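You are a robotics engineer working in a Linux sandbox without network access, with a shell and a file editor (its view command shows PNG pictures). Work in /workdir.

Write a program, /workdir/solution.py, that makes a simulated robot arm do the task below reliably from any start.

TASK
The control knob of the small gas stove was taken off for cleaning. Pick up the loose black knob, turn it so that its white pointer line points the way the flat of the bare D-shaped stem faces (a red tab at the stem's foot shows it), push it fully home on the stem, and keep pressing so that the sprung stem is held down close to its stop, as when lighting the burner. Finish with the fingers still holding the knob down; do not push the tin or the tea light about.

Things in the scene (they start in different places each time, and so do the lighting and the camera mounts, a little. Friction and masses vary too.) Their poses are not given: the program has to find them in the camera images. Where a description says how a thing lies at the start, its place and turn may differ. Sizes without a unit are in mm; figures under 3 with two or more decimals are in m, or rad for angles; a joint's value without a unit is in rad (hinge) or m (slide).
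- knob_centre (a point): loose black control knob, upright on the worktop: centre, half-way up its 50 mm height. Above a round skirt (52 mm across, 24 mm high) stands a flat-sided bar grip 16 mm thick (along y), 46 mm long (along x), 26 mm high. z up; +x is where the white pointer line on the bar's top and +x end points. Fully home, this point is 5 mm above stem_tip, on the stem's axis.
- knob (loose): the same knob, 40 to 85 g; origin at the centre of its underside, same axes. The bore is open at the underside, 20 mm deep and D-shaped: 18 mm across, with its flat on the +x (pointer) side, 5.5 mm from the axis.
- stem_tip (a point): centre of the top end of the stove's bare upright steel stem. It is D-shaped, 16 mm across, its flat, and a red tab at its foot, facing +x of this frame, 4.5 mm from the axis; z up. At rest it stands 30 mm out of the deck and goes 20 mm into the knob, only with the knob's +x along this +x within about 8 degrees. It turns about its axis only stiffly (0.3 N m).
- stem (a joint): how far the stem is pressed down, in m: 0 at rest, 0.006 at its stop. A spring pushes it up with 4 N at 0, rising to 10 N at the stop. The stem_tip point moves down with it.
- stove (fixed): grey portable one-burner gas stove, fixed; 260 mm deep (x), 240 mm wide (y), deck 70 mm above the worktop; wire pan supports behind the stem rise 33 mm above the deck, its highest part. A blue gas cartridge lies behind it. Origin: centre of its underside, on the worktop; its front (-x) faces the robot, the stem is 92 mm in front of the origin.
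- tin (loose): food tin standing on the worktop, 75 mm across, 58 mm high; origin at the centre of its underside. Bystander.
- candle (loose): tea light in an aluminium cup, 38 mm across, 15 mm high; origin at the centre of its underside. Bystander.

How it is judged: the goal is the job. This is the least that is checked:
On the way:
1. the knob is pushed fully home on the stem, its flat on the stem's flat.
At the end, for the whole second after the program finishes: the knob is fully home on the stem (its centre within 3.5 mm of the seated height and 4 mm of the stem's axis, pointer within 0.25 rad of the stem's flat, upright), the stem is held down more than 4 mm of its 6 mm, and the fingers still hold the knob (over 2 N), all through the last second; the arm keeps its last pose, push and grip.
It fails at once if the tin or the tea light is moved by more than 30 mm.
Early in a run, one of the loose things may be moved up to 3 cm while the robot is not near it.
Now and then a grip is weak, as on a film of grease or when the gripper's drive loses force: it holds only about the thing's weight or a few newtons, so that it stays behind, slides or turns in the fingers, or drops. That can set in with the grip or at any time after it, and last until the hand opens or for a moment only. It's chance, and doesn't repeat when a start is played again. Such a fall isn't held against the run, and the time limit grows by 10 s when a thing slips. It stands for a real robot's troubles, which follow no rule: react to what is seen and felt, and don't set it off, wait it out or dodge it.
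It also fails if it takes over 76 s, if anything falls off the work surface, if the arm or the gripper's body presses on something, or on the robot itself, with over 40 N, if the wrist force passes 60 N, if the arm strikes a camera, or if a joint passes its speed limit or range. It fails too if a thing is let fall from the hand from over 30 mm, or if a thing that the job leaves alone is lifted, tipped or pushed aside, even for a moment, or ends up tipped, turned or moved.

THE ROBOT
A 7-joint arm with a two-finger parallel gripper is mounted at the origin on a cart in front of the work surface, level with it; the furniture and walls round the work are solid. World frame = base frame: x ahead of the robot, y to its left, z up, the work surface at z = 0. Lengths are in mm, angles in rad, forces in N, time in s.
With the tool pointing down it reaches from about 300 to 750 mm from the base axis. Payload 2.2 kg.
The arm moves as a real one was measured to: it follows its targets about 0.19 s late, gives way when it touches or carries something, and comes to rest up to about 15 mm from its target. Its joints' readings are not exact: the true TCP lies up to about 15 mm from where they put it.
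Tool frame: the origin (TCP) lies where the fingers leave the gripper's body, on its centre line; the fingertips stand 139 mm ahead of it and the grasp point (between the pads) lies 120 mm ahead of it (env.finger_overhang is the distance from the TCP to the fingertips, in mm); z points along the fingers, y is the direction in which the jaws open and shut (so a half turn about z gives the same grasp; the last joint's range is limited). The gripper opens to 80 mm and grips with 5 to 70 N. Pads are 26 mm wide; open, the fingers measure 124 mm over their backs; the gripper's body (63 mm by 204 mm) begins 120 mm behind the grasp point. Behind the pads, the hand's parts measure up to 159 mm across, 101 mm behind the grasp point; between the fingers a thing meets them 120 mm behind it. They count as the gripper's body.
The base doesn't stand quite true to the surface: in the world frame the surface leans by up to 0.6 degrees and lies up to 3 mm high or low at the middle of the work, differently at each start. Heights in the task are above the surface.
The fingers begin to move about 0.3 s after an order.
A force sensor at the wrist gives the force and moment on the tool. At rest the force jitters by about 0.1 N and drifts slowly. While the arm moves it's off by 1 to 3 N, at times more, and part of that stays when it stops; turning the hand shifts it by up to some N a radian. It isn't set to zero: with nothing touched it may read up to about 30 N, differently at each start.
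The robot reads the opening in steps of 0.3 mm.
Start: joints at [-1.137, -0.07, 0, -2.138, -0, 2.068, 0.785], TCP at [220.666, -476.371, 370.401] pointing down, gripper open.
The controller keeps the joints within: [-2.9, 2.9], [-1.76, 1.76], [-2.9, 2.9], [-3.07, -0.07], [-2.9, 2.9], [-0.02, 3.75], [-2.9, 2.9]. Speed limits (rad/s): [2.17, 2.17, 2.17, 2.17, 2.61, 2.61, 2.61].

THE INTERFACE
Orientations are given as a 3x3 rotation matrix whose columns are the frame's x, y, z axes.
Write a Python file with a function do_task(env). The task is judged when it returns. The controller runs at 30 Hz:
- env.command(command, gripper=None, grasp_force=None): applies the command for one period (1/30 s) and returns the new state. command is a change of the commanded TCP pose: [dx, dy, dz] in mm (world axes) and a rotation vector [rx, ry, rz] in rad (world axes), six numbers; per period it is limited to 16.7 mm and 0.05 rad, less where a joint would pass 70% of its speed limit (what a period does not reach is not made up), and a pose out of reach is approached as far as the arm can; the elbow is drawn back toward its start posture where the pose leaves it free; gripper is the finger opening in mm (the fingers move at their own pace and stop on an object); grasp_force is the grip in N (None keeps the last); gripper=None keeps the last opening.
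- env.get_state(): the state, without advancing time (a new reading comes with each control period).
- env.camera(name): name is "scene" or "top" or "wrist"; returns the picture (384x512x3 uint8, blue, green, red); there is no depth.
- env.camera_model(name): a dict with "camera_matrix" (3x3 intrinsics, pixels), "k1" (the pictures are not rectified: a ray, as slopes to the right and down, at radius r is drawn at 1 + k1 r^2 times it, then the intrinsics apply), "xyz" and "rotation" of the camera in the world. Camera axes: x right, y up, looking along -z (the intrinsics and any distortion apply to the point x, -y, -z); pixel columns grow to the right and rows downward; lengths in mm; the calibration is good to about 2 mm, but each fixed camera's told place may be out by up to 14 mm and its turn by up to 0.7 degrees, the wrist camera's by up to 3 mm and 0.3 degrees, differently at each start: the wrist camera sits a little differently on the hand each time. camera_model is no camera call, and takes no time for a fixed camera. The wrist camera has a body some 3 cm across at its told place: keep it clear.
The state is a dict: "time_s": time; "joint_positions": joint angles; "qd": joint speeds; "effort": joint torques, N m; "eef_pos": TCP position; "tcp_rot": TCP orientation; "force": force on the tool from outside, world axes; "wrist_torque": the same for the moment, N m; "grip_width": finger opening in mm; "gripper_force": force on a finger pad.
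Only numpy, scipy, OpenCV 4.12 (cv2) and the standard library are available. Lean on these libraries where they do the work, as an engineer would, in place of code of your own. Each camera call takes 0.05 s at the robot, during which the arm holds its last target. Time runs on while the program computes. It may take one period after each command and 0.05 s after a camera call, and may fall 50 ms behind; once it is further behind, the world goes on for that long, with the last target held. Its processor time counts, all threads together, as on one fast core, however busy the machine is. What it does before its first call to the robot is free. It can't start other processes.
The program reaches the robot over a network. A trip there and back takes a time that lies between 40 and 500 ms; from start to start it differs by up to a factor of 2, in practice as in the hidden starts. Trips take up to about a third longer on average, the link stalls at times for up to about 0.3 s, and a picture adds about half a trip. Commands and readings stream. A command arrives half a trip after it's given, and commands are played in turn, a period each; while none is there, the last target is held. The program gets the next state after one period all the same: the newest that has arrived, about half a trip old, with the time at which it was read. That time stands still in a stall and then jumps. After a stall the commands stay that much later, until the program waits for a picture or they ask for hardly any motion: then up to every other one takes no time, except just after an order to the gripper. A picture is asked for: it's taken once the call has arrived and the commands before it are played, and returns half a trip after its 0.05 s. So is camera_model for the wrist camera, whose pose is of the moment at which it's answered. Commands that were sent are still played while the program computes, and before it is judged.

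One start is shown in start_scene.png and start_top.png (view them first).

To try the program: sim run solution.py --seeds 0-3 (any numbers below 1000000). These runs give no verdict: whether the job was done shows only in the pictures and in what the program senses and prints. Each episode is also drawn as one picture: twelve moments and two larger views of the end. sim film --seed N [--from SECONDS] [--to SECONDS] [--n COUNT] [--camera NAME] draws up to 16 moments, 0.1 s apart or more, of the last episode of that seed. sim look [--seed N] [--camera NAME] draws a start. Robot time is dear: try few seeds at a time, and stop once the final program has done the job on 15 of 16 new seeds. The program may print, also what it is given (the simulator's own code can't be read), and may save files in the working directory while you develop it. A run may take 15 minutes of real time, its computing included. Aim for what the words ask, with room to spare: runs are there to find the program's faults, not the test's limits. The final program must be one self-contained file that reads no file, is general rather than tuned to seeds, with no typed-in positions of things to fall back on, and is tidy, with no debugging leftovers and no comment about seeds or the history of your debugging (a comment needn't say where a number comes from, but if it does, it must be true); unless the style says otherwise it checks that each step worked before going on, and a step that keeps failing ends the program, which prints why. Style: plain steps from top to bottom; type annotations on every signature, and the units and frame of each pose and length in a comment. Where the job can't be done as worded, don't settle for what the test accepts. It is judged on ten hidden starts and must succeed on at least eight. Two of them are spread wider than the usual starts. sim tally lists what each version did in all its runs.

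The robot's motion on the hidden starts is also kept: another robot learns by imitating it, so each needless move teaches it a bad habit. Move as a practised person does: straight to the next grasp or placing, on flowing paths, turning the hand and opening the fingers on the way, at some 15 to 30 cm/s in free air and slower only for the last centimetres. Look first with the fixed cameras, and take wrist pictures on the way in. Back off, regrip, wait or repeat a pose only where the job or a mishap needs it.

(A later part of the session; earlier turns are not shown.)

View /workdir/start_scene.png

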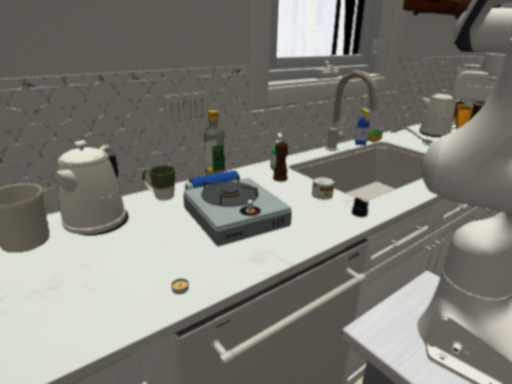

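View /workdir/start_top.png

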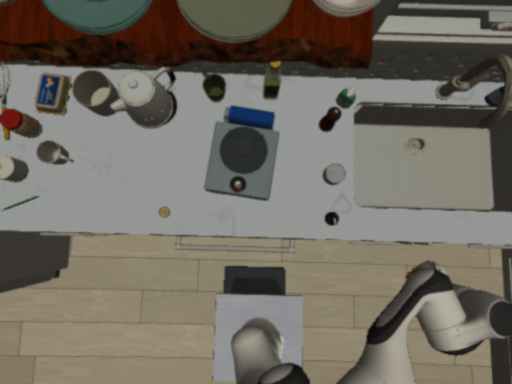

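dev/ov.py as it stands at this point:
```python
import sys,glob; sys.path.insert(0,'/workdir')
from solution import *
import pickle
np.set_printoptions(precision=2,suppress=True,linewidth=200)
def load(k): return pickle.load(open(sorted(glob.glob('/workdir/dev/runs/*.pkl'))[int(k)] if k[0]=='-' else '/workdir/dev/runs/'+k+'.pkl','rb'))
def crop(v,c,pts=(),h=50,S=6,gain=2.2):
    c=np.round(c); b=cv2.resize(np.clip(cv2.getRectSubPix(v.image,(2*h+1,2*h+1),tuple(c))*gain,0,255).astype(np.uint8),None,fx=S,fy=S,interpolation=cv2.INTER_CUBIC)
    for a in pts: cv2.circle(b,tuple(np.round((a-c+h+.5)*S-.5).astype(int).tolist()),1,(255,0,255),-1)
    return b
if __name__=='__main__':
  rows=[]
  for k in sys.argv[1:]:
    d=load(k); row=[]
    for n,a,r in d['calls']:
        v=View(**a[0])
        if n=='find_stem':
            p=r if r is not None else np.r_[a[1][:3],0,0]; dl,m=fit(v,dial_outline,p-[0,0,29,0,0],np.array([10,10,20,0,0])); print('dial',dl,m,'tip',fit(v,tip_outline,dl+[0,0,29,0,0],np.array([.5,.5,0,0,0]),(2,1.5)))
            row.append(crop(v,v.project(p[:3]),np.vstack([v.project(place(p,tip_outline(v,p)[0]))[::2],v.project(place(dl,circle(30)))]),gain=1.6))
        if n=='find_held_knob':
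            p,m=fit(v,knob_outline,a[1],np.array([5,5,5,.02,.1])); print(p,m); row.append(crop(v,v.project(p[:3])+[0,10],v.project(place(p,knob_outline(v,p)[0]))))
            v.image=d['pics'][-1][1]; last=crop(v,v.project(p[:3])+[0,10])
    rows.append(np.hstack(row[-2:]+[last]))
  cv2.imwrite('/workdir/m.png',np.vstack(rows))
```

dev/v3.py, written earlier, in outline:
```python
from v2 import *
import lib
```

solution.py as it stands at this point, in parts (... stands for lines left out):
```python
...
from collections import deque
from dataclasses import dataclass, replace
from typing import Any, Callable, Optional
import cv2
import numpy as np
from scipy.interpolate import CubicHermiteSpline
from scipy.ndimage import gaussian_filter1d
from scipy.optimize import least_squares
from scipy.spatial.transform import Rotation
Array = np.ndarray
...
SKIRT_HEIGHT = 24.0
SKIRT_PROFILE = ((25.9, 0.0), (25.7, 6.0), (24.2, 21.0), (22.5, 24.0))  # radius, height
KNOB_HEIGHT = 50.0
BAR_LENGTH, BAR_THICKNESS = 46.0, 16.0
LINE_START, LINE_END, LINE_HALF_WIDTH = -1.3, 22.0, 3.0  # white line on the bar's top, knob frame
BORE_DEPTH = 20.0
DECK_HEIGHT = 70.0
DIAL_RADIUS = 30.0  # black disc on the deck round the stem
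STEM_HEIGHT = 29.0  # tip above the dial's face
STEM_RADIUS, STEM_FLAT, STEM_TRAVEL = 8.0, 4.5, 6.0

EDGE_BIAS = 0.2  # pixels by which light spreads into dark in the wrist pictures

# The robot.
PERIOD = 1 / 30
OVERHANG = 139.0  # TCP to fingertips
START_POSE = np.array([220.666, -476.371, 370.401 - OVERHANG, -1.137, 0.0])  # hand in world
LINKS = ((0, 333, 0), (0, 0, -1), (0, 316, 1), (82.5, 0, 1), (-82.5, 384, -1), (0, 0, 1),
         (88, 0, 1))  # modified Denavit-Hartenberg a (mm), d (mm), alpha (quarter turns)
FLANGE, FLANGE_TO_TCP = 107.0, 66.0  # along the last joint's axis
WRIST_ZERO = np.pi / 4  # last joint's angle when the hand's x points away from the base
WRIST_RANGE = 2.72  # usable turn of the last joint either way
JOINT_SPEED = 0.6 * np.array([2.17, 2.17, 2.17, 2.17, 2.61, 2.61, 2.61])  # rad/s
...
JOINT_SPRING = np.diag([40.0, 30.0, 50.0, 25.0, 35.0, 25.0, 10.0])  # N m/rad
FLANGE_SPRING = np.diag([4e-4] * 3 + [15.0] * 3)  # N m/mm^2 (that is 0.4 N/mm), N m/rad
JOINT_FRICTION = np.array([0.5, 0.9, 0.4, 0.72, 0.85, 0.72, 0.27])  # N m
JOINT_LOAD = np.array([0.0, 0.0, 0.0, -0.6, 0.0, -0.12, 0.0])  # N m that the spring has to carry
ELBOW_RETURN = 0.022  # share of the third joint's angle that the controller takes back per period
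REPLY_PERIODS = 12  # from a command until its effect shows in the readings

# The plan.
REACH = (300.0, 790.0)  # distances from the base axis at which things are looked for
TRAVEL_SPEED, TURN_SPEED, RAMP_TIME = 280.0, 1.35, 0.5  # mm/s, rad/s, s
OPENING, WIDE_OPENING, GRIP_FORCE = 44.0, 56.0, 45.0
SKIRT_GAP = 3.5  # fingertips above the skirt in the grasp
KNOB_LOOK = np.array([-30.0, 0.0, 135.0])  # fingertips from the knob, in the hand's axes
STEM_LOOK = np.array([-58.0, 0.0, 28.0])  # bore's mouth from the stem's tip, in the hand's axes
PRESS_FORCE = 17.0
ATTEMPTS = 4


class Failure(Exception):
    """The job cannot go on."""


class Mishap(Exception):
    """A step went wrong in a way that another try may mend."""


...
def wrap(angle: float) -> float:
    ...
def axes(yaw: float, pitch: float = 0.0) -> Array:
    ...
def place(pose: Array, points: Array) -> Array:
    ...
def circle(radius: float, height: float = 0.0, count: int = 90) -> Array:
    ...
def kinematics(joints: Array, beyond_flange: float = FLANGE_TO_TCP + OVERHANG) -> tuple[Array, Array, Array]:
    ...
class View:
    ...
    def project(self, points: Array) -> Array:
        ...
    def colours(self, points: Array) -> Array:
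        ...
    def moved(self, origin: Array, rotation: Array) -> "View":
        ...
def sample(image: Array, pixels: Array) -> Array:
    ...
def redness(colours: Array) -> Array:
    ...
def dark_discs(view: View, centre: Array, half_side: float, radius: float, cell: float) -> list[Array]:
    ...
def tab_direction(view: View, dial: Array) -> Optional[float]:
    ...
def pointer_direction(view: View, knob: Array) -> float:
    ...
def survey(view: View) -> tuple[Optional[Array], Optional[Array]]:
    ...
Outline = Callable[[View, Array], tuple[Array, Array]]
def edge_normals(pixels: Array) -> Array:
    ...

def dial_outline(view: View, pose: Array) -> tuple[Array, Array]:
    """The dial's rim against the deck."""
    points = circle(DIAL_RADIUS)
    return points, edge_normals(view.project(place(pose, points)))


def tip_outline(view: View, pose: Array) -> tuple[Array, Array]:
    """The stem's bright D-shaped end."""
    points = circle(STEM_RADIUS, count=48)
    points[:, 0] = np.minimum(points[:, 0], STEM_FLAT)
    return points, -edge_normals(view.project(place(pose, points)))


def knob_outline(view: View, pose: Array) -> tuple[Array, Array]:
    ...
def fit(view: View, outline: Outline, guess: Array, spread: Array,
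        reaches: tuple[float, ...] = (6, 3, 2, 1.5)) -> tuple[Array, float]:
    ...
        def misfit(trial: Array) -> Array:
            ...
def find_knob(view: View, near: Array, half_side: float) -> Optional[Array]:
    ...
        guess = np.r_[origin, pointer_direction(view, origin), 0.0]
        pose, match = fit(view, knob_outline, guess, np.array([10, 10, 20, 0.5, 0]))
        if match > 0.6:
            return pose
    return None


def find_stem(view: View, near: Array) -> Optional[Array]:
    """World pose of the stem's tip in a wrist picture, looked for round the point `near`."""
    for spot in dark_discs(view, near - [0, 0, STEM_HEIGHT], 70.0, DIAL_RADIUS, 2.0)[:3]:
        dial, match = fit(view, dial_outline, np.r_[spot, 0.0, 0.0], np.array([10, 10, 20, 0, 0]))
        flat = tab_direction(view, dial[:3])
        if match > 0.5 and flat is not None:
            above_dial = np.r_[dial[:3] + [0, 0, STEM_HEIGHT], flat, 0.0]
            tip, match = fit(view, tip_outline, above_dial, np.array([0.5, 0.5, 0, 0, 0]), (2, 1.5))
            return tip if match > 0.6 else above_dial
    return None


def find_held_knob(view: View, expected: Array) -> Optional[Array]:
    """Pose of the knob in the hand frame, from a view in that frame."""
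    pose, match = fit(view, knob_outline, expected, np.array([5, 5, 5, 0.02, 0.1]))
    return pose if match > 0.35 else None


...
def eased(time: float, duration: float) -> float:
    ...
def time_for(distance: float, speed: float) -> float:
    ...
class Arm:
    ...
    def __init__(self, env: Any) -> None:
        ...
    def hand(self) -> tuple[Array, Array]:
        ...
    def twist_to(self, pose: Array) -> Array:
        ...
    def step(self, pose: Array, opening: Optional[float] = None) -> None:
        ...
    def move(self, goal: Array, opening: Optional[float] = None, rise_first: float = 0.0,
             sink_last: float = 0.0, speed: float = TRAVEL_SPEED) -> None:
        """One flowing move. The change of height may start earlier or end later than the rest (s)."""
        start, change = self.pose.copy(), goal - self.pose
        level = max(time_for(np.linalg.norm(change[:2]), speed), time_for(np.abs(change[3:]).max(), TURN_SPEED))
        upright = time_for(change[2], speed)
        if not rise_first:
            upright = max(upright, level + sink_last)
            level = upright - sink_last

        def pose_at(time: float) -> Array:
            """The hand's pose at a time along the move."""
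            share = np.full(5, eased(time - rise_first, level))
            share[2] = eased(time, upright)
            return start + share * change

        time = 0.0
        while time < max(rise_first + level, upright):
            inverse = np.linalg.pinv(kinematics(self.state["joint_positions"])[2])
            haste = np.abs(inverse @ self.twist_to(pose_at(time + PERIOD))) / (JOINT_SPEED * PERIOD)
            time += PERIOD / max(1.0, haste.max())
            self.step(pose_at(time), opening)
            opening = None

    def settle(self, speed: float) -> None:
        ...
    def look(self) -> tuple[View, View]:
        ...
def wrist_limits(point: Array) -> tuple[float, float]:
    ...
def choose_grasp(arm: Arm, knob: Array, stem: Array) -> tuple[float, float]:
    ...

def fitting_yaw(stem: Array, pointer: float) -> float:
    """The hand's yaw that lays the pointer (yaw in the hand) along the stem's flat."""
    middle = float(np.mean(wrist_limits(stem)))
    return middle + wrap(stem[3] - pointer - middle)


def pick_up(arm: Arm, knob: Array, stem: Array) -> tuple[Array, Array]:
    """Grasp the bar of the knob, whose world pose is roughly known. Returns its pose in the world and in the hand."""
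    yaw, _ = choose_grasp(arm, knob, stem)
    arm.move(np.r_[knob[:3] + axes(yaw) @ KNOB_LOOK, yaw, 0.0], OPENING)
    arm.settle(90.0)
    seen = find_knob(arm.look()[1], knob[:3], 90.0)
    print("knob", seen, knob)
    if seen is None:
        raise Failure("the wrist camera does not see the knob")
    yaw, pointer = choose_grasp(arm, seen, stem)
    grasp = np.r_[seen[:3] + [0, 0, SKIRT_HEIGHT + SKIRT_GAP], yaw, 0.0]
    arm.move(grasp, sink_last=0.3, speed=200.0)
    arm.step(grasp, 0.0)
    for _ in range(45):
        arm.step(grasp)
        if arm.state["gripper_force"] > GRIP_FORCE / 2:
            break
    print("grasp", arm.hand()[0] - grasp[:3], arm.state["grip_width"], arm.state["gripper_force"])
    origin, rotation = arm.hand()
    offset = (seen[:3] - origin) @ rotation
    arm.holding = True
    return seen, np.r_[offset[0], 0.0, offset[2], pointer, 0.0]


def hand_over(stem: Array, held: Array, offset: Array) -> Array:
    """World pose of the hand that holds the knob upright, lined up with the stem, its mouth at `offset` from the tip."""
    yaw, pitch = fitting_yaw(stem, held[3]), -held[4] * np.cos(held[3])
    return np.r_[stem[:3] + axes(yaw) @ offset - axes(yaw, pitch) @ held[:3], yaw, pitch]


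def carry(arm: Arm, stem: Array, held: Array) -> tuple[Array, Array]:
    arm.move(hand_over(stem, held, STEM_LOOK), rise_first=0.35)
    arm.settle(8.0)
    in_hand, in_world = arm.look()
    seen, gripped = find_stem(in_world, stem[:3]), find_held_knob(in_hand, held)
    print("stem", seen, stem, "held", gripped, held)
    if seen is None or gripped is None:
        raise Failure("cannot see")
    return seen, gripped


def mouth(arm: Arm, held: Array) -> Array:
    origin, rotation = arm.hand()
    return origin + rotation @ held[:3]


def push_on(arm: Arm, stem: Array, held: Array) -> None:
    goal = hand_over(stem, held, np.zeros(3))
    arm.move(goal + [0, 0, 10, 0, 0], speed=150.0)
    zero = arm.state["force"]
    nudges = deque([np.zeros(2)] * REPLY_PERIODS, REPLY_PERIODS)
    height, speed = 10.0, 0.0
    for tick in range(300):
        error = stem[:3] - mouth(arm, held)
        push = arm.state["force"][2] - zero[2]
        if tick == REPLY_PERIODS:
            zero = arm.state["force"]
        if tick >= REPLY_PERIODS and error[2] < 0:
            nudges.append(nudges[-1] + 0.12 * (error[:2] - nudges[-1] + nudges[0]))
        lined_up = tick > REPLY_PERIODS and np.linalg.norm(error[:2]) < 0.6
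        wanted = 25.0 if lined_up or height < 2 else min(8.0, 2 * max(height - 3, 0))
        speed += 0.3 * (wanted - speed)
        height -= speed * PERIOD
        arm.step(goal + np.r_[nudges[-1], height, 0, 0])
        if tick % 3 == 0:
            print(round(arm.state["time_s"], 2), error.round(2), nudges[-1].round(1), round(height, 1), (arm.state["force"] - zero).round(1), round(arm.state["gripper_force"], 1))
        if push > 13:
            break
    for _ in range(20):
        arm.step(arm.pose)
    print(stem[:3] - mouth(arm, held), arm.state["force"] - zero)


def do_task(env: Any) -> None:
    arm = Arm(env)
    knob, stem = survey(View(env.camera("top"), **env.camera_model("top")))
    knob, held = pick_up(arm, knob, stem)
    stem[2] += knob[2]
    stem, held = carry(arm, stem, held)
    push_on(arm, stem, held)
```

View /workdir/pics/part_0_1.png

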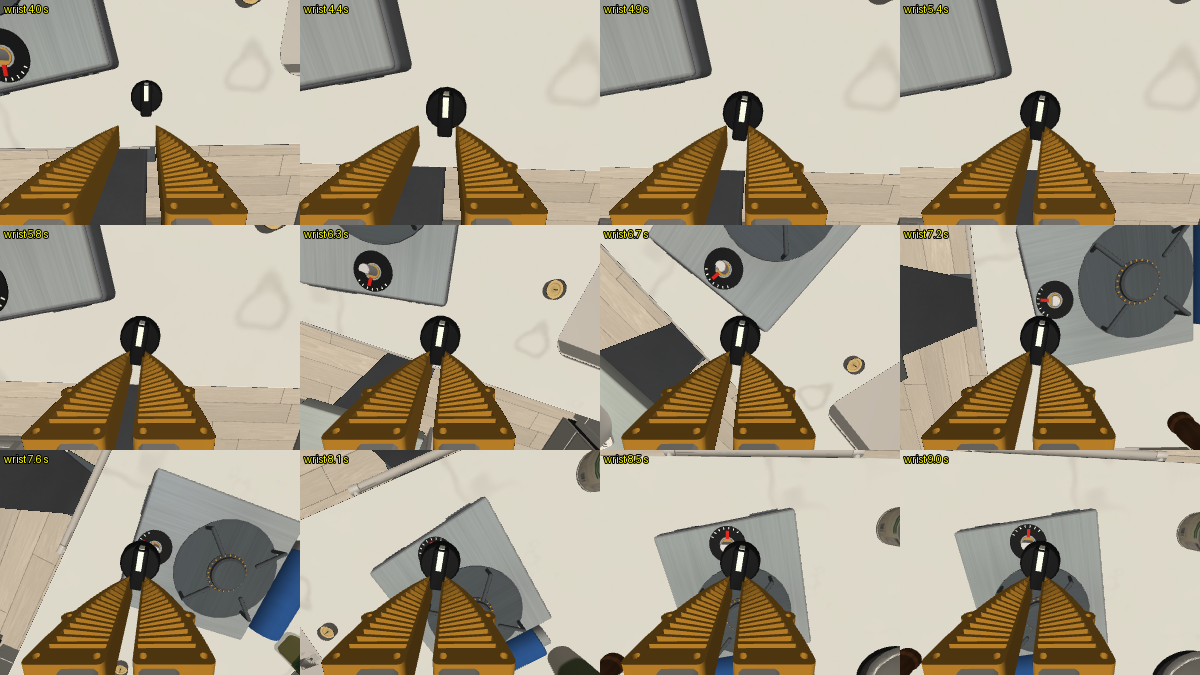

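```bash
cd /workdir; sim film --seed 1 --from 2.6 --to 4.1 --n 16 --camera wrist; cd dev; python3 -c "
from ov import *
d=load('9213961071')
for p in d['pics']: print(p[0],p[2]['time_s'],p[3]['time_s'])
n,a,r=d['calls'][1]; v=View(**a[0]); print(r, v.xyz); cv2.imwrite('../m.png',np.hstack([cv2.resize(v.image,(808,606)),crop(v,v.project(r[:3]),v.project(place(r,knob_outline(v,r)[0])))]))
"
```

View /workdir/m.png

```text
picture: /workdir/pics/part_1_1.png
top 0.1 0.4083
wrist 2.7083 3.075
wrist 8.775 9.15
end 9.15 9.15
[ 436.47 -131.69   10.29   -0.01    0.  ] [ 460.54 -125.24  320.13]
```

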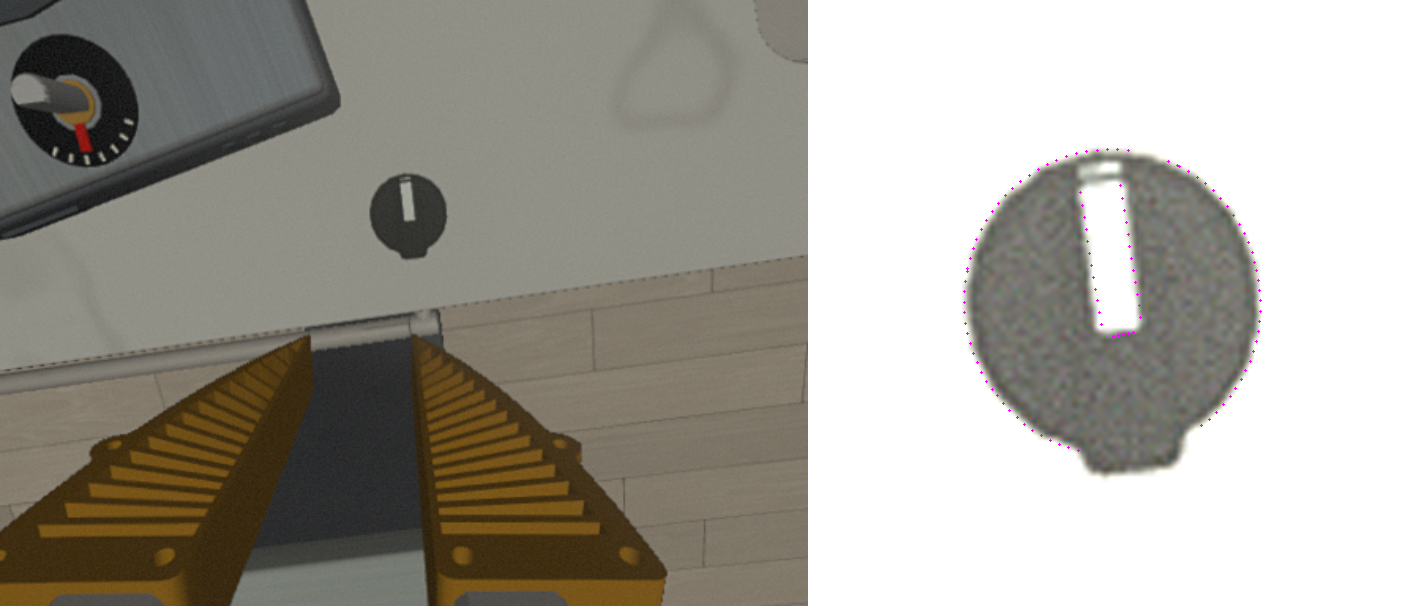

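View /workdir/pics/part_1_1.png

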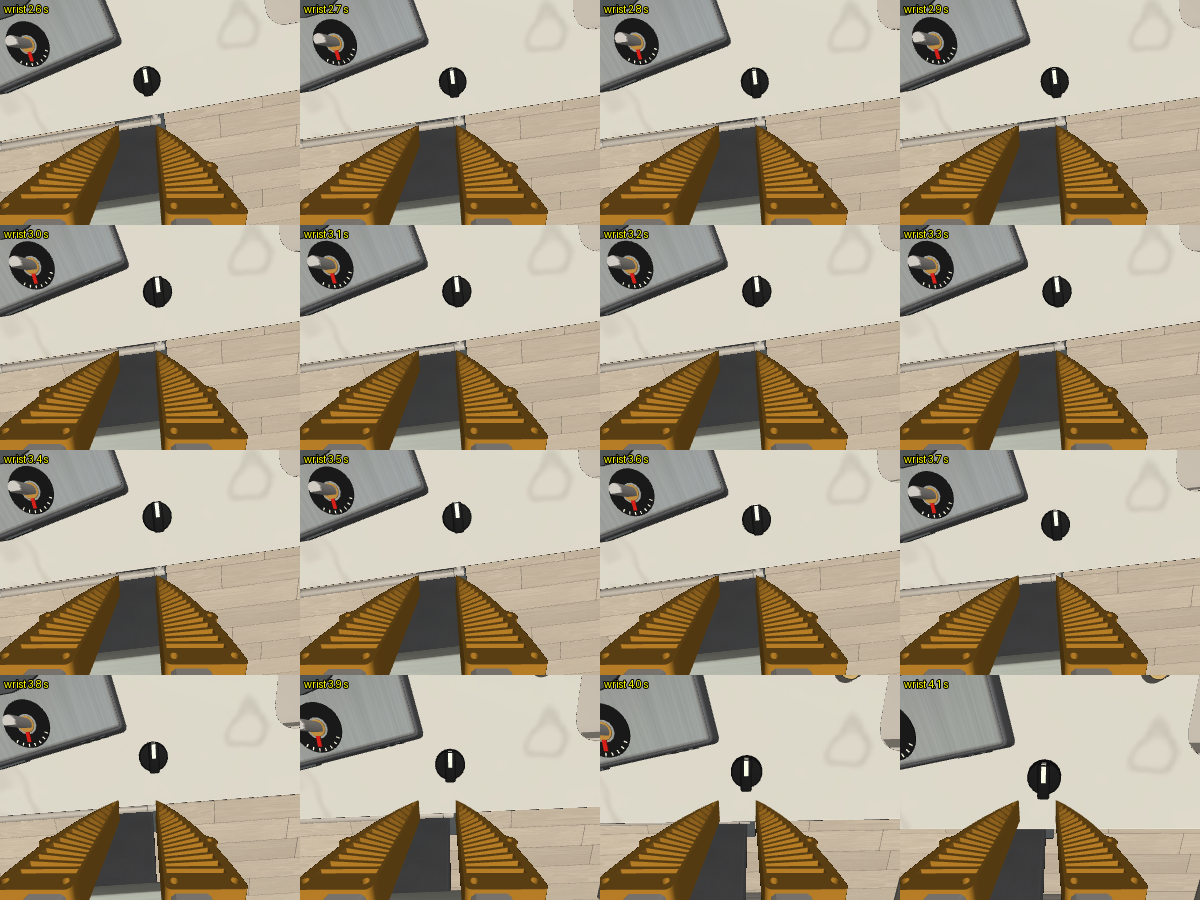

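```bash
cd /workdir/dev; cat > t_h.py <<'E'
from ov import *
import solution as S
from v3 import pics,pics2,cam
V=[(View(**load('9213961071')['calls'][1][1][0]),np.array([522,22,109.]))]
V+=[(View(p[1],**p[2]),np.array([570,125,110.])) for p in pics[3:]]+[(View(p[1],**cam(p[3])),np.array([570,125,110.])) for p in pics2[7:9]]
V+=[(View(**load('9213962505')['calls'][2][1][0]),np.array([570,125,110.]))]
out=[]
for v,near in V:
    p=find_stem(v,near); dl,m=fit(v,dial_outline,p-[0,0,29,0,0],np.array([10,10,20,0,0])); r=[]
    for R,F in ((7,4.5),(7,4),(7.3,4.2),(7.5,4.5)):
        S.STEM_RADIUS,S.STEM_FLAT=R,F
        t,m=fit(v,tip_outline,dl+[0,0,29,0,0],np.array([2,2,0,0,0]),(2,1.5,1)); r.append((t[:2]-dl[:2],round(float(m),2)))
    S.STEM_RADIUS,S.STEM_FLAT=7,4.5
    t=dl+[0,0,29,0,0]
    print(dl,'slope',(v.xyz-t[:3])[:2]/(v.xyz[2]-t[2]),r)
    out.append(crop(v,v.project(t[:3]-[0,0,10]),v.project(place(t,tip_outline(v,t)[0])),h=22,S=8,gain=1.6))
cv2.imwrite('../m.png',np.vstack([np.hstack(out[:5]),np.hstack(out[5:])]))
E
python3 t_h.py
```

View /workdir/m.png

```text
[522.336  20.417  79.041   3.048   0.   ] slope [-0.291 -0.687] [(array([ 0.133, -0.166]), 0.6), (array([ 0.006, -0.007]), 0.75), (array([-0.178, -0.318]), 0.73), (array([-0.428, -0.332]), 0.48)]
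[569.718 124.704  82.328  -3.013   0.   ] slope [ 0.273 -0.001] [(array([-0.412,  0.086]), 0.98), (array([-0.666, -0.002]), 1.0), (array([-0.639, -0.13 ]), 0.96), (array([-0.276, -0.265]), 0.73)]
[569.338 125.088  82.567  -3.013   0.   ] slope [ 0.336 -0.006] [(array([-0.418,  0.135]), 0.94), (array([-0.705, -0.019]), 1.0), (array([-0.692, -0.004]), 0.98), (array([-0.305, -0.112]), 0.62)]
[569.128 124.634  82.987  -3.006   0.   ] slope [ 0.189 -0.   ] [(array([-0.503, -0.018]), 0.92), (array([-0.685, -0.03 ]), 0.92), (array([-0.772, -0.003]), 0.85), (array([-1.011,  0.19 ]), 0.54)]
[569.027 125.784  82.558  -3.007   0.   ] slope [ 0.345 -0.016] [(array([-0.475,  0.062]), 0.96), (array([-0.673,  0.   ]), 1.0), (array([-0.634, -0.049]), 1.0), (array([-0.223, -0.08 ]), 0.56)]
[573.118 126.337  82.351  -3.014   0.   ] slope [-0.16   0.067] [(array([-0.278,  0.416]), 0.88), (array([-0.674,  0.348]), 0.98), (array([-0.55 ,  0.159]), 0.77), (array([-0.202,  0.009]), 0.52)]
[573.103 127.079  82.521  -3.014   0.   ] slope [-0.158  0.06 ] [(array([-0.292,  0.339]), 0.83), (array([-0.657,  0.165]), 0.96), (array([-0.546,  0.054]), 0.73), (array([-0.185, -0.146]), 0.5)]
[573.704 126.8    82.062  -3.012   0.   ] slope [-0.101  0.047] [(array([-0.405,  0.415]), 0.73), (array([-0.907,  0.421]), 1.0), (array([-0.608,  0.106]), 0.58), (array([-0.237, -0.121]), 0.5)]
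[573.599 126.119  83.129  -3.013   0.   ] slope [-0.324  0.035] [(array([-0.281,  0.172]), 1.0), (array([-0.552,  0.092]), 1.0), (array([-0.593,  0.18 ]), 0.94), (array([-0.3  ,  0.382]), 0.69)]
[569.537 123.544  83.053  -3.003   0.   ] slope [ 0.104 -0.023] [(array([-0.263, -0.144]), 0.88), (array([-0.477, -0.173]), 0.94), (array([-0.77 , -0.048]), 0.62), (array([-1.092,  0.002]), 0.5)]
```

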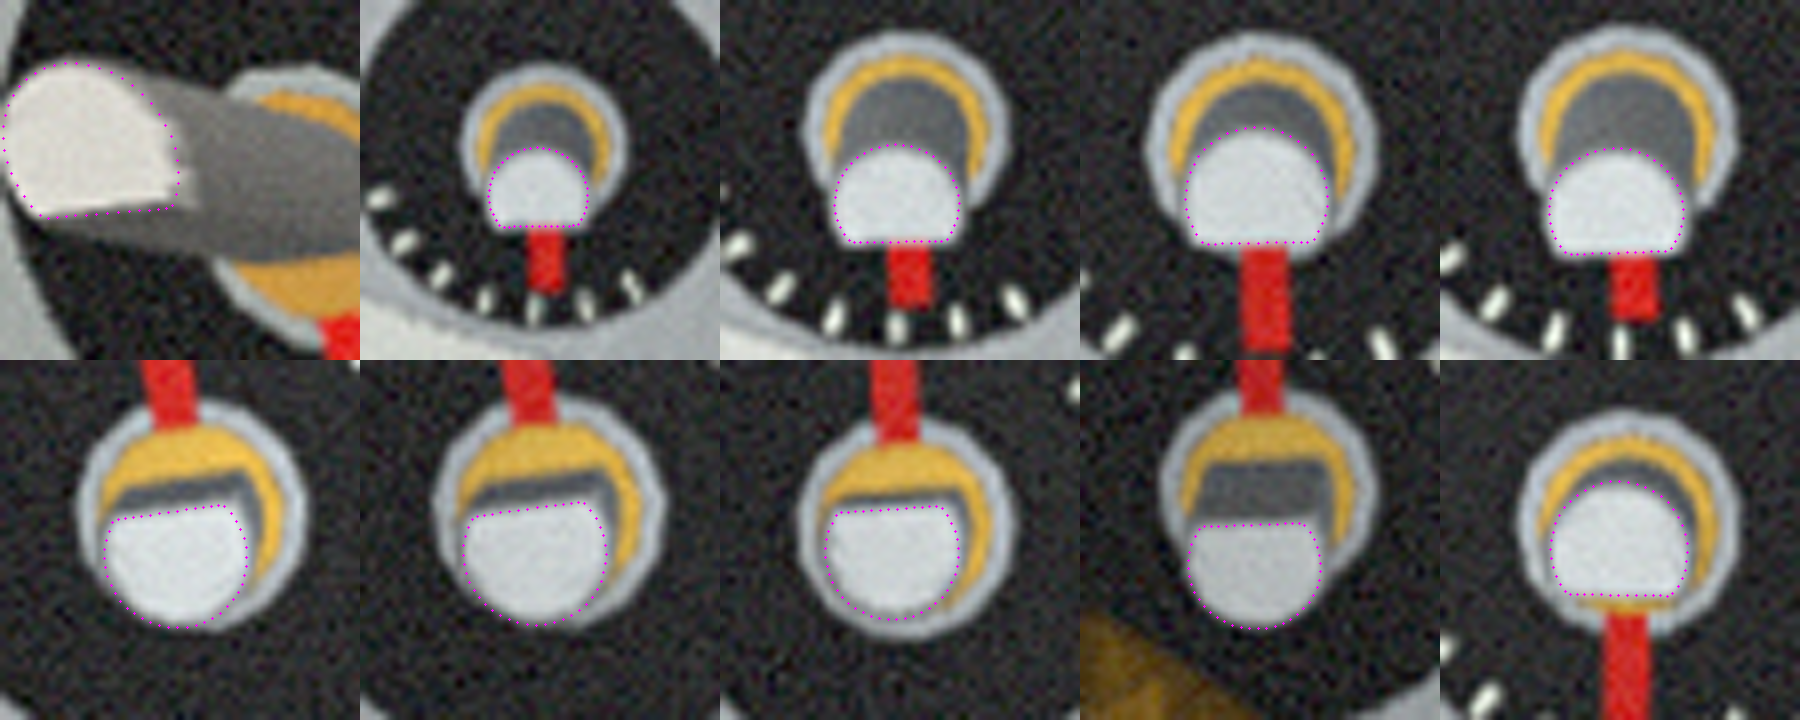

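```bash
cd /workdir; python3 - <<'E'
s=open('solution.py').read()
s=s.replace("STEM_RADIUS, STEM_FLAT, STEM_TRAVEL = 8.0, 4.5, 6.0","TIP_RADIUS, TIP_FLAT = 6.8, 4.4  # the stem's end face inside its chamfer\nSTEM_TRAVEL = 6.0").replace("circle(STEM_RADIUS","circle(TIP_RADIUS").replace("0], STEM_FLAT)","0], TIP_FLAT)")
a=s.index("# The plan.");b=s.index("class Failure")
s=s[:a]+'''# The plan.
REACH = (300.0, 790.0)  # distances from the base axis at which things are looked for
TRAVEL_SPEED, CLIMB_SPEED, TURN_SPEED, RAMP_TIME = 260.0, 180.0, 1.35, 0.5  # mm/s, mm/s, rad/s, s
OPENING, GRIP_FORCE = 48.0, 45.0
SKIRT_GAP = 3.5  # fingertips above the skirt in the grasp
KNOB_LOOK = np.array([-38.0, 0.0, 100.0])  # fingertips from the knob's origin, in the hand's axes
STEM_LOOK_SIDE, STEM_LOOK_HEIGHT = 62.0, 28.0  # bore's mouth beside and above the stem's tip
HOVER = 8.0  # bore's mouth above the stem's tip for the last picture
PRESS_FORCE = 17.0
ATTEMPTS = 4


'''+s[b:]
s=s.replace('''def tip_outline(''','''def near_dial_outline(view: View, pose: Array) -> tuple[Array, Array]:
    """The part of the dial's rim on the camera's side, which a knob above the stem leaves in sight."""
    points, normals = dial_outline(view, pose)
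    toward = (view.xyz - pose[:3]) @ axes(pose[3]) * [1, 1, 0]
    near = points @ toward > 0.15 * DIAL_RADIUS * np.linalg.norm(toward)
    return points[near], normals[near]


def tip_outline(''')
a=s.index("def find_stem");b=s.index("def find_held_knob")
s=s[:a]+'''def find_stem(view: View, near: Array) -> Optional[tuple[Array, Array]]:
    """World poses of the dial and of the stem's tip in a wrist picture, looked for round the point `near`."""
    for spot in dark_discs(view, near - [0, 0, STEM_HEIGHT], 70.0, DIAL_RADIUS, 2.0)[:3]:
        dial, match = fit(view, dial_outline, np.r_[spot, 0.0, 0.0], np.array([10, 10, 20, 0, 0]))
        flat = tab_direction(view, dial[:3])
        if match > 0.5 and flat is not None:
            dial[3] = flat
            above_dial = dial + [0, 0, STEM_HEIGHT, 0, 0]
            tip, match = fit(view, tip_outline, above_dial, np.array([0.5, 0.5, 0, 0, 0]), (2, 1.5))
            return dial, (tip if match > 0.75 else above_dial)
    return None


'''+s[b:]
a=s.index("    def move(");b=s.index("        time = 0.0\n        while")
s=s[:a]+'''    def move(self, goal: Array, opening: Optional[float] = None, stagger: float = 0.0) -> None:
        """One flowing move. A rise starts `stagger` s before the rest of it; a descent ends that much after."""
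        start, change = self.pose.copy(), goal - self.pose
        level = max(time_for(np.linalg.norm(change[:2]), TRAVEL_SPEED), time_for(np.abs(change[3:]).max(), TURN_SPEED))
        upright = time_for(change[2], CLIMB_SPEED)
        total = max(level + stagger, upright)
        level = total - stagger
        level_start, upright_start = (stagger, 0.0) if change[2] > 0 else (0.0, total - upright)

        def pose_at(time: float) -> Array:
            """The hand's pose at a time along the move."""
            share = np.full(5, eased(time - level_start, level))
            share[2] = eased(time - upright_start, upright)
            return start + share * change

'''+s[b:]
s=s.replace("while time < max(rise_first + level, upright):","while time < total:")
a=s.index("def pick_up")
s=s[:a]+'''def pick_up(arm: Arm, knob: Array, stem: Array) -> tuple[Array, Array]:
    """Grasp the bar of the knob, whose world pose is roughly known. Returns its pose in the world and in the hand."""
    yaw, _ = choose_grasp(arm, knob, stem)
    arm.move(np.r_[knob[:3] + axes(yaw) @ KNOB_LOOK, yaw, 0.0], OPENING, stagger=0.1)
    arm.settle(90.0)
    seen = find_knob(arm.look()[1], knob[:3], 90.0)
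    print("knob", seen, knob)
    if seen is None:
        raise Failure("the wrist camera does not see the knob")
    yaw, pointer = choose_grasp(arm, seen, stem)
    grasp = np.r_[seen[:3] + [0, 0, SKIRT_HEIGHT + SKIRT_GAP], yaw, 0.0]
    arm.move(grasp, stagger=0.3)
    arm.step(grasp, 0.0)
    for _ in range(45):
        arm.step(grasp)
        if arm.state["grip_width"] < BAR_THICKNESS + 10:
            break
    in_hand = arm.look()[0]
    origin, rotation = arm.hand()
    offset = (seen[:3] - origin) @ rotation
    held = find_held_knob(in_hand, np.r_[offset[0], 0.0, offset[2], pointer, 0.0])
    print("grasp", offset, held, arm.state["grip_width"], arm.state["gripper_force"])
    arm.holding = True
    return seen, held


def hand_over(stem: Array, held: Array, offset: Array) -> Array:
    """World pose of the hand that holds the knob upright, lined up with the stem, its mouth at `offset` from the tip."""
    yaw, pitch = fitting_yaw(stem, held[3]), -held[4] * np.cos(held[3])
    return np.r_[stem[:3] + axes(yaw) @ offset - axes(yaw, pitch) @ held[:3], yaw, pitch]


def carry(arm: Arm, stem: Array, held: Array) -> tuple[Array, Array, Array]:
    way_in = stem[:2] - arm.pose[:2]
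    bearing = np.clip(wrap(np.arctan2(way_in[1], way_in[0]) - fitting_yaw(stem, held[3])), -0.9, 0.9)
    beside = axes(bearing) @ [-STEM_LOOK_SIDE, 0, STEM_LOOK_HEIGHT]
    arm.move(hand_over(stem, held, beside), stagger=0.45)
    arm.settle(60.0)
    in_hand, in_world = arm.look()
    seen, gripped = find_stem(in_world, stem[:3]), find_held_knob(in_hand, held)
    print("stem", seen, stem, "held", gripped)
    if seen is None or gripped is None:
        raise Failure("cannot see")
    return *seen, gripped


def mouth(arm: Arm, held: Array) -> Array:
    origin, rotation = arm.hand()
    return origin + rotation @ held[:3]


def line_up(arm: Arm, dial: Array, stem: Array, held: Array) -> Array:
    arm.move(hand_over(stem, held, np.array([0, 0, HOVER])), stagger=0.1)
    arm.settle(10.0)
    view = arm.look()[1]
    seen, match = fit(view, near_dial_outline, dial, np.array([5, 5, 0.5, 0, 0]))
    print("hover", seen - dial, match, fit(view, near_dial_outline, dial, np.array([5, 5, 5, 0, 0]))[0] - dial)
    return stem + seen - dial


def enter(arm: Arm, stem: Array, held: Array, verbose=True) -> bool:
    goal = hand_over(stem, held, np.zeros(3))
    zero = arm.state["force"]
    start = arm.pose[:2] - goal[:2]
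    first = start + stem[:2] - mouth(arm, held)[:2]
    nudges = deque([first] * REPLY_PERIODS, REPLY_PERIODS)
    height, speed, lined_up = arm.pose[2] - goal[2], 0.0, False
    for tick in range(300):
        error = stem[:3] - mouth(arm, held)
        push = arm.state["force"][2] - zero[2]
        if tick >= REPLY_PERIODS + 4 and error[2] < 0:
            nudges.append(nudges[-1] + 0.12 * (error[:2] - nudges[-1] + nudges[0]))
        lined_up |= tick > REPLY_PERIODS and np.linalg.norm(error[:2]) < 0.4 or tick > 90
        wanted = 20.0 if lined_up else min(10.0, 3 * max(height - 2, 0))
        speed += 0.3 * (wanted - speed)
        height -= speed * PERIOD
        arm.step(goal + np.r_[start + (nudges[-1] - start) * eased((tick + 1) * PERIOD, 0.25), height, 0, 0])
        if tick % 3 == 0 and verbose:
            print(round(arm.state["time_s"], 2), error.round(2), nudges[-1].round(1), round(height, 1), (arm.state["force"] - zero).round(1))
        if error[2] > 12:
            return True, tick, error
        if push > 5.5:
            return False, tick, error


def do_task(env: Any) -> None:
    arm = Arm(env)
    knob, stem = survey(View(env.camera("top"), **env.camera_model("top")))
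    seen, held = pick_up(arm, knob, stem)
    stem[:3] += (seen - knob)[:3] * [0.7, 0.7, 1]
    dial, stem, held = carry(arm, stem, held)
    for i, (dx, dy) in enumerate([(0, 0), (0, 1.5), (0, -1.5), (1.5, 0), (-1.5, 0), (0, 2.5), (0, -2.5), (2.5, 0), (-2.5, 0), (0, 0)]):
        tip = line_up(arm, dial, stem, held)
        R = axes(tip[3])
        ok, tick, error = enter(arm, tip + np.r_[R @ [dx, dy, 0], 0, 0], held, i == 0)
        print("TRY", dx, dy, ok, tick, "mouth in stem frame", (mouth(arm, held) - tip[:3]) @ R)
        if i < 9:
            arm.move(np.r_[arm.pose[:2], hand_over(stem, held, np.zeros(3))[2] + HOVER + 2, arm.pose[3:]])
    f0 = arm.state["force"]
    for i in range(70):
        arm.step(arm.pose - [0, 0, .5, 0, 0])
        if i % 3 == 0: print((mouth(arm, held) - tip[:3]) @ R, arm.state["force"] - f0)
'''
open('solution.py','w').write(s)
E
cat solution.py dev/rec.py > dbg.py; sim run dbg.py --seeds 1
```

```text
seed 1: ran (56.48 s, 0.05 s of it while the program computed)
  peaks (forces smoothed over 0.04 s; joint_speed as a share of its limit): {'wrist_N': 21.2, 'joint_speed': 0.48}
  printed:
    sag [-1.82 -1.49 -3.49] [-0.07  0.21  0.18]
    knob [ 436.59 -130.74    8.98    6.25    0.  ] [ 419.   -108.      0.      6.11    0.  ]
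    sag [ 1.89 -1.3  -1.12] [-0.19 -0.32  0.11]
    grasp [ -2.08   1.34 -26.36] [ -2.57   2.57 -26.93   0.01   0.04] 13.899 44.954988956451416
    sag [-0.72  0.1  -1.73] [ 0.09  0.13 -0.19]
    stem (array([524.04,  20.52,  78.57,   3.07,   0.  ]), array([524.15,  20.96, 107.57,   3.07,   0.  ])) [516.96  29.15 107.98  -3.13   0.  ] held [ -2.37   2.6  -27.09   0.01   0.03]
    sag [-0.94 -0.89 -1.91] [-0.01  0.28  0.07]
    hover [-1.3   0.1  -0.04  0.    0.  ] 1.0 [-1.27  0.09 -0.39  0.    0.  ]
    11.12 [-0.24  1.   -6.13] [1.1 0.9] 7.9 [0.1 0.1 0.1]
    11.24 [-0.24  0.88 -6.15] [1.1 0.9] 7.3 [ 0.   0.3 -0.1]
    11.31 [-0.23  0.82 -6.12] [1.1 0.9] 6.4 [ 0.1  0.1 -0. ]
    11.44 [-0.23  0.86 -6.13] [1.1 0.9] 5.5 [ 0.1 -0.1 -0.1]
    11.53 [-0.22  0.84 -6.11] [1.1 0.9] 4.5 [ 0.1 -0.2 -0. ]
    11.64 [-0.22  0.52 -6.07] [1.1 0.9] 3.7 [ 0.1 -0.1  0. ]
    11.72 [-0.18  0.11 -5.84] [1. 1.] 2.7 [-0.1 -0.3  0.1]
    11.84 [-0.01 -0.16 -5.33] [1.  0.9] 1.0 [-0.2 -0.2  0.3]
    11.94 [ 0.17 -0.2  -4.54] [1.1 0.9] -0.9 [ 0.1 -0.3  0.1]
    12.04 [ 0.23 -0.2  -3.49] [1.1 0.8] -2.9 [ 0.3 -0.1  0.1]
    12.12 [ 0.08 -0.23 -2.54] [1.1 0.8] -4.8 [ 0.3 -0.  -0.1]
    12.24 [-0.05 -0.22 -0.79] [1.1 0.8] -6.8 [-0.2  0.2  0.5]
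    12.33 [-0.12 -0.18  0.86] [1.1 0.8] -8.8 [ 0.2 -0.4  0.2]
    12.44 [-0.18 -0.16  2.34] [1.1 0.8] -10.8 [-0.  -0.3  0.4]
    12.53 [-0.24 -0.09  4.88] [1.1 0.8] -12.8 [-0.3 -0.   0.6]
    12.64 [-0.21 -0.08  7.12] [1.1 0.8] -14.8 [-0.1  0.2  0.5]
    12.74 [-0.19 -0.08  8.98] [1.1 0.8] -16.8 [-0.6 -0.3  0.7]
    12.84 [-0.16 -0.08 11.14] [1.1 0.8] -18.8 [0.1 0.3 0.3]
    TRY 0 0 True 53 mouth in stem frame [ -0.16  -0.09 -12.78]
    sag [ 0.51 -0.84  3.07] [-0.03  0.05 -0.07]
    hover [-1.14  0.3  -0.04  0.    0.  ] 1.0 [-1.12  0.3  -0.26  0.    0.  ]
    TRY 0 1.5 True 77 mouth in stem frame [ -0.15   1.21 -13.38]
    sag [ 0.14 -0.6   2.63] [-0.02  0.12 -0.05]
    hover [-1.43  0.26 -0.04  0.    0.  ] 1.0 [-1.39  0.25 -0.29  0.    0.  ]
    TRY 0 -1.5 True 80 mouth in stem frame [ -0.33  -1.21 -13.47]
    sag [ 0.28 -0.75  2.67] [ 0.    0.09 -0.12]
    hover [-1.41  0.44  0.    0.    0.  ] 1.0 [-1.41  0.45 -0.02  0.    0.  ]
    TRY 1.5 0 True 83 mouth in stem frame [  0.56  -0.19 -13.16]
    sag [-1.52 -0.36  0.62] [-0.01  0.31 -0.06]
    hover [-1.5   0.53 -0.09  0.    0.  ] 1.0 [-1.41  0.51 -0.72  0.    0.  ]
    TRY -1.5 0 True 95 mouth in stem frame [ -1.    -0.03 -13.13]
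    sag [-0.83 -0.11  1.29] [-0.01  0.28 -0.04]
    hover [-1.57  0.38  0.02  0.    0.  ] 1.0 [-1.59  0.39  0.15  0.    0.  ]
    TRY 0 2.5 False 71 mouth in stem frame [-1.85  2.16 -5.38]
    sag [ 0.51 -1.11  2.2 ] [ 0.14  0.08 -0.06]
    hover [-1.23  0.15  0.01  0.    0.  ] 1.0 [-1.24  0.15  0.09  0.    0.  ]
    TRY 0 -2.5 False 121 mouth in stem frame [-0.97 -2.43 -5.03]
    sag [-0.59  0.22  1.04] [-0.01  0.12 -0.05]
    hover [-1.28  0.53 -0.04  0.    0.  ] 1.0 [-1.24  0.52 -0.34  0.    0.  ]
    TRY 2.5 0 True 127 mouth in stem frame [  0.79  -0.25 -13.43]
    sag [-2.91  0.3  -0.36] [-0.03  0.39 -0.03]
    hover [-1.28  0.18 -0.06  0.    0.  ] 1.0 [-1.2   0.16 -0.61  0.    0.  ]
    TRY -2.5 0 False 48 mouth in stem frame [-5.21 -0.08 -1.95]
    sag [-0.75 -0.27 -0.95] [-0.03  0.35 -0.08]
    hover [-1.71  0.26 -0.07  0.    0.  ] 1.0 [-1.66  0.25 -0.55  0.    0.  ]
    TRY 0 0 True 94 mouth in stem frame [ -0.38  -0.15 -13.11]
    [ -0.38  -0.19 -13.25] [-0.19 -0.09  0.16]
    [ -0.39  -0.21 -15.39] [-0.06 -0.4   0.35]
    [ -0.38  -0.15 -17.26] [-0.44 -1.13  0.49]
    [ -0.41  -0.17 -19.2 ] [-0.96 -0.23  3.1 ]
    [ -1.01  -0.25 -19.32] [-0.77 -0.24  3.55]
    [ -1.04  -0.22 -19.31] [-1.17 -0.28  3.51]
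    [ -1.03  -0.22 -19.41] [-1.22 -0.11  3.67]
    [ -1.03  -0.25 -19.79] [-1.19 -0.15  4.01]
    [ -1.05  -0.25 -20.34] [-1.04 -0.36  4.78]
    [ -1.09  -0.26 -20.98] [-1.34 -0.41  5.46]
    [ -1.08  -0.26 -21.66] [-1.87 -0.35  6.07]
    [ -1.12  -0.27 -21.97] [-1.84 -0.16  6.17]
    [ -1.12  -0.29 -22.78] [-1.92 -0.34  6.87]
    [ -1.15  -0.3  -23.37] [-2.25 -0.13  7.67]
    [ -1.13  -0.28 -23.98] [-2.18 -0.44  8.11]
    [ -1.16  -0.3  -24.5 ] [-2.42 -0.46  8.76]
    [ -1.17  -0.32 -25.2 ] [-2.71 -0.41  9.36]
    [ -1.23  -0.31 -25.5 ] [-3.49 -0.79 11.02]
    [ -1.22  -0.33 -25.51] [-3.43 -0.56 11.95]
    [ -1.23  -0.33 -25.56] [-3.6  -0.56 12.99]
    [ -1.25  -0.33 -25.59] [-3.96 -0.64 14.09]
    [ -1.26  -0.35 -25.64] [-4.52 -0.63 15.02]
    [ -1.29  -0.35 -25.67] [-4.81 -0.71 16.29]
    [ -1.31  -0.35 -25.72] [-5.17 -0.81 17.4 ]
    END 54.73 dev/runs/9214203948.pkl cpu [0.01 0.02 0.04] 0.0
seed 1 drawn, picture: /workdir/pics/film_8_1.png
1 run
```

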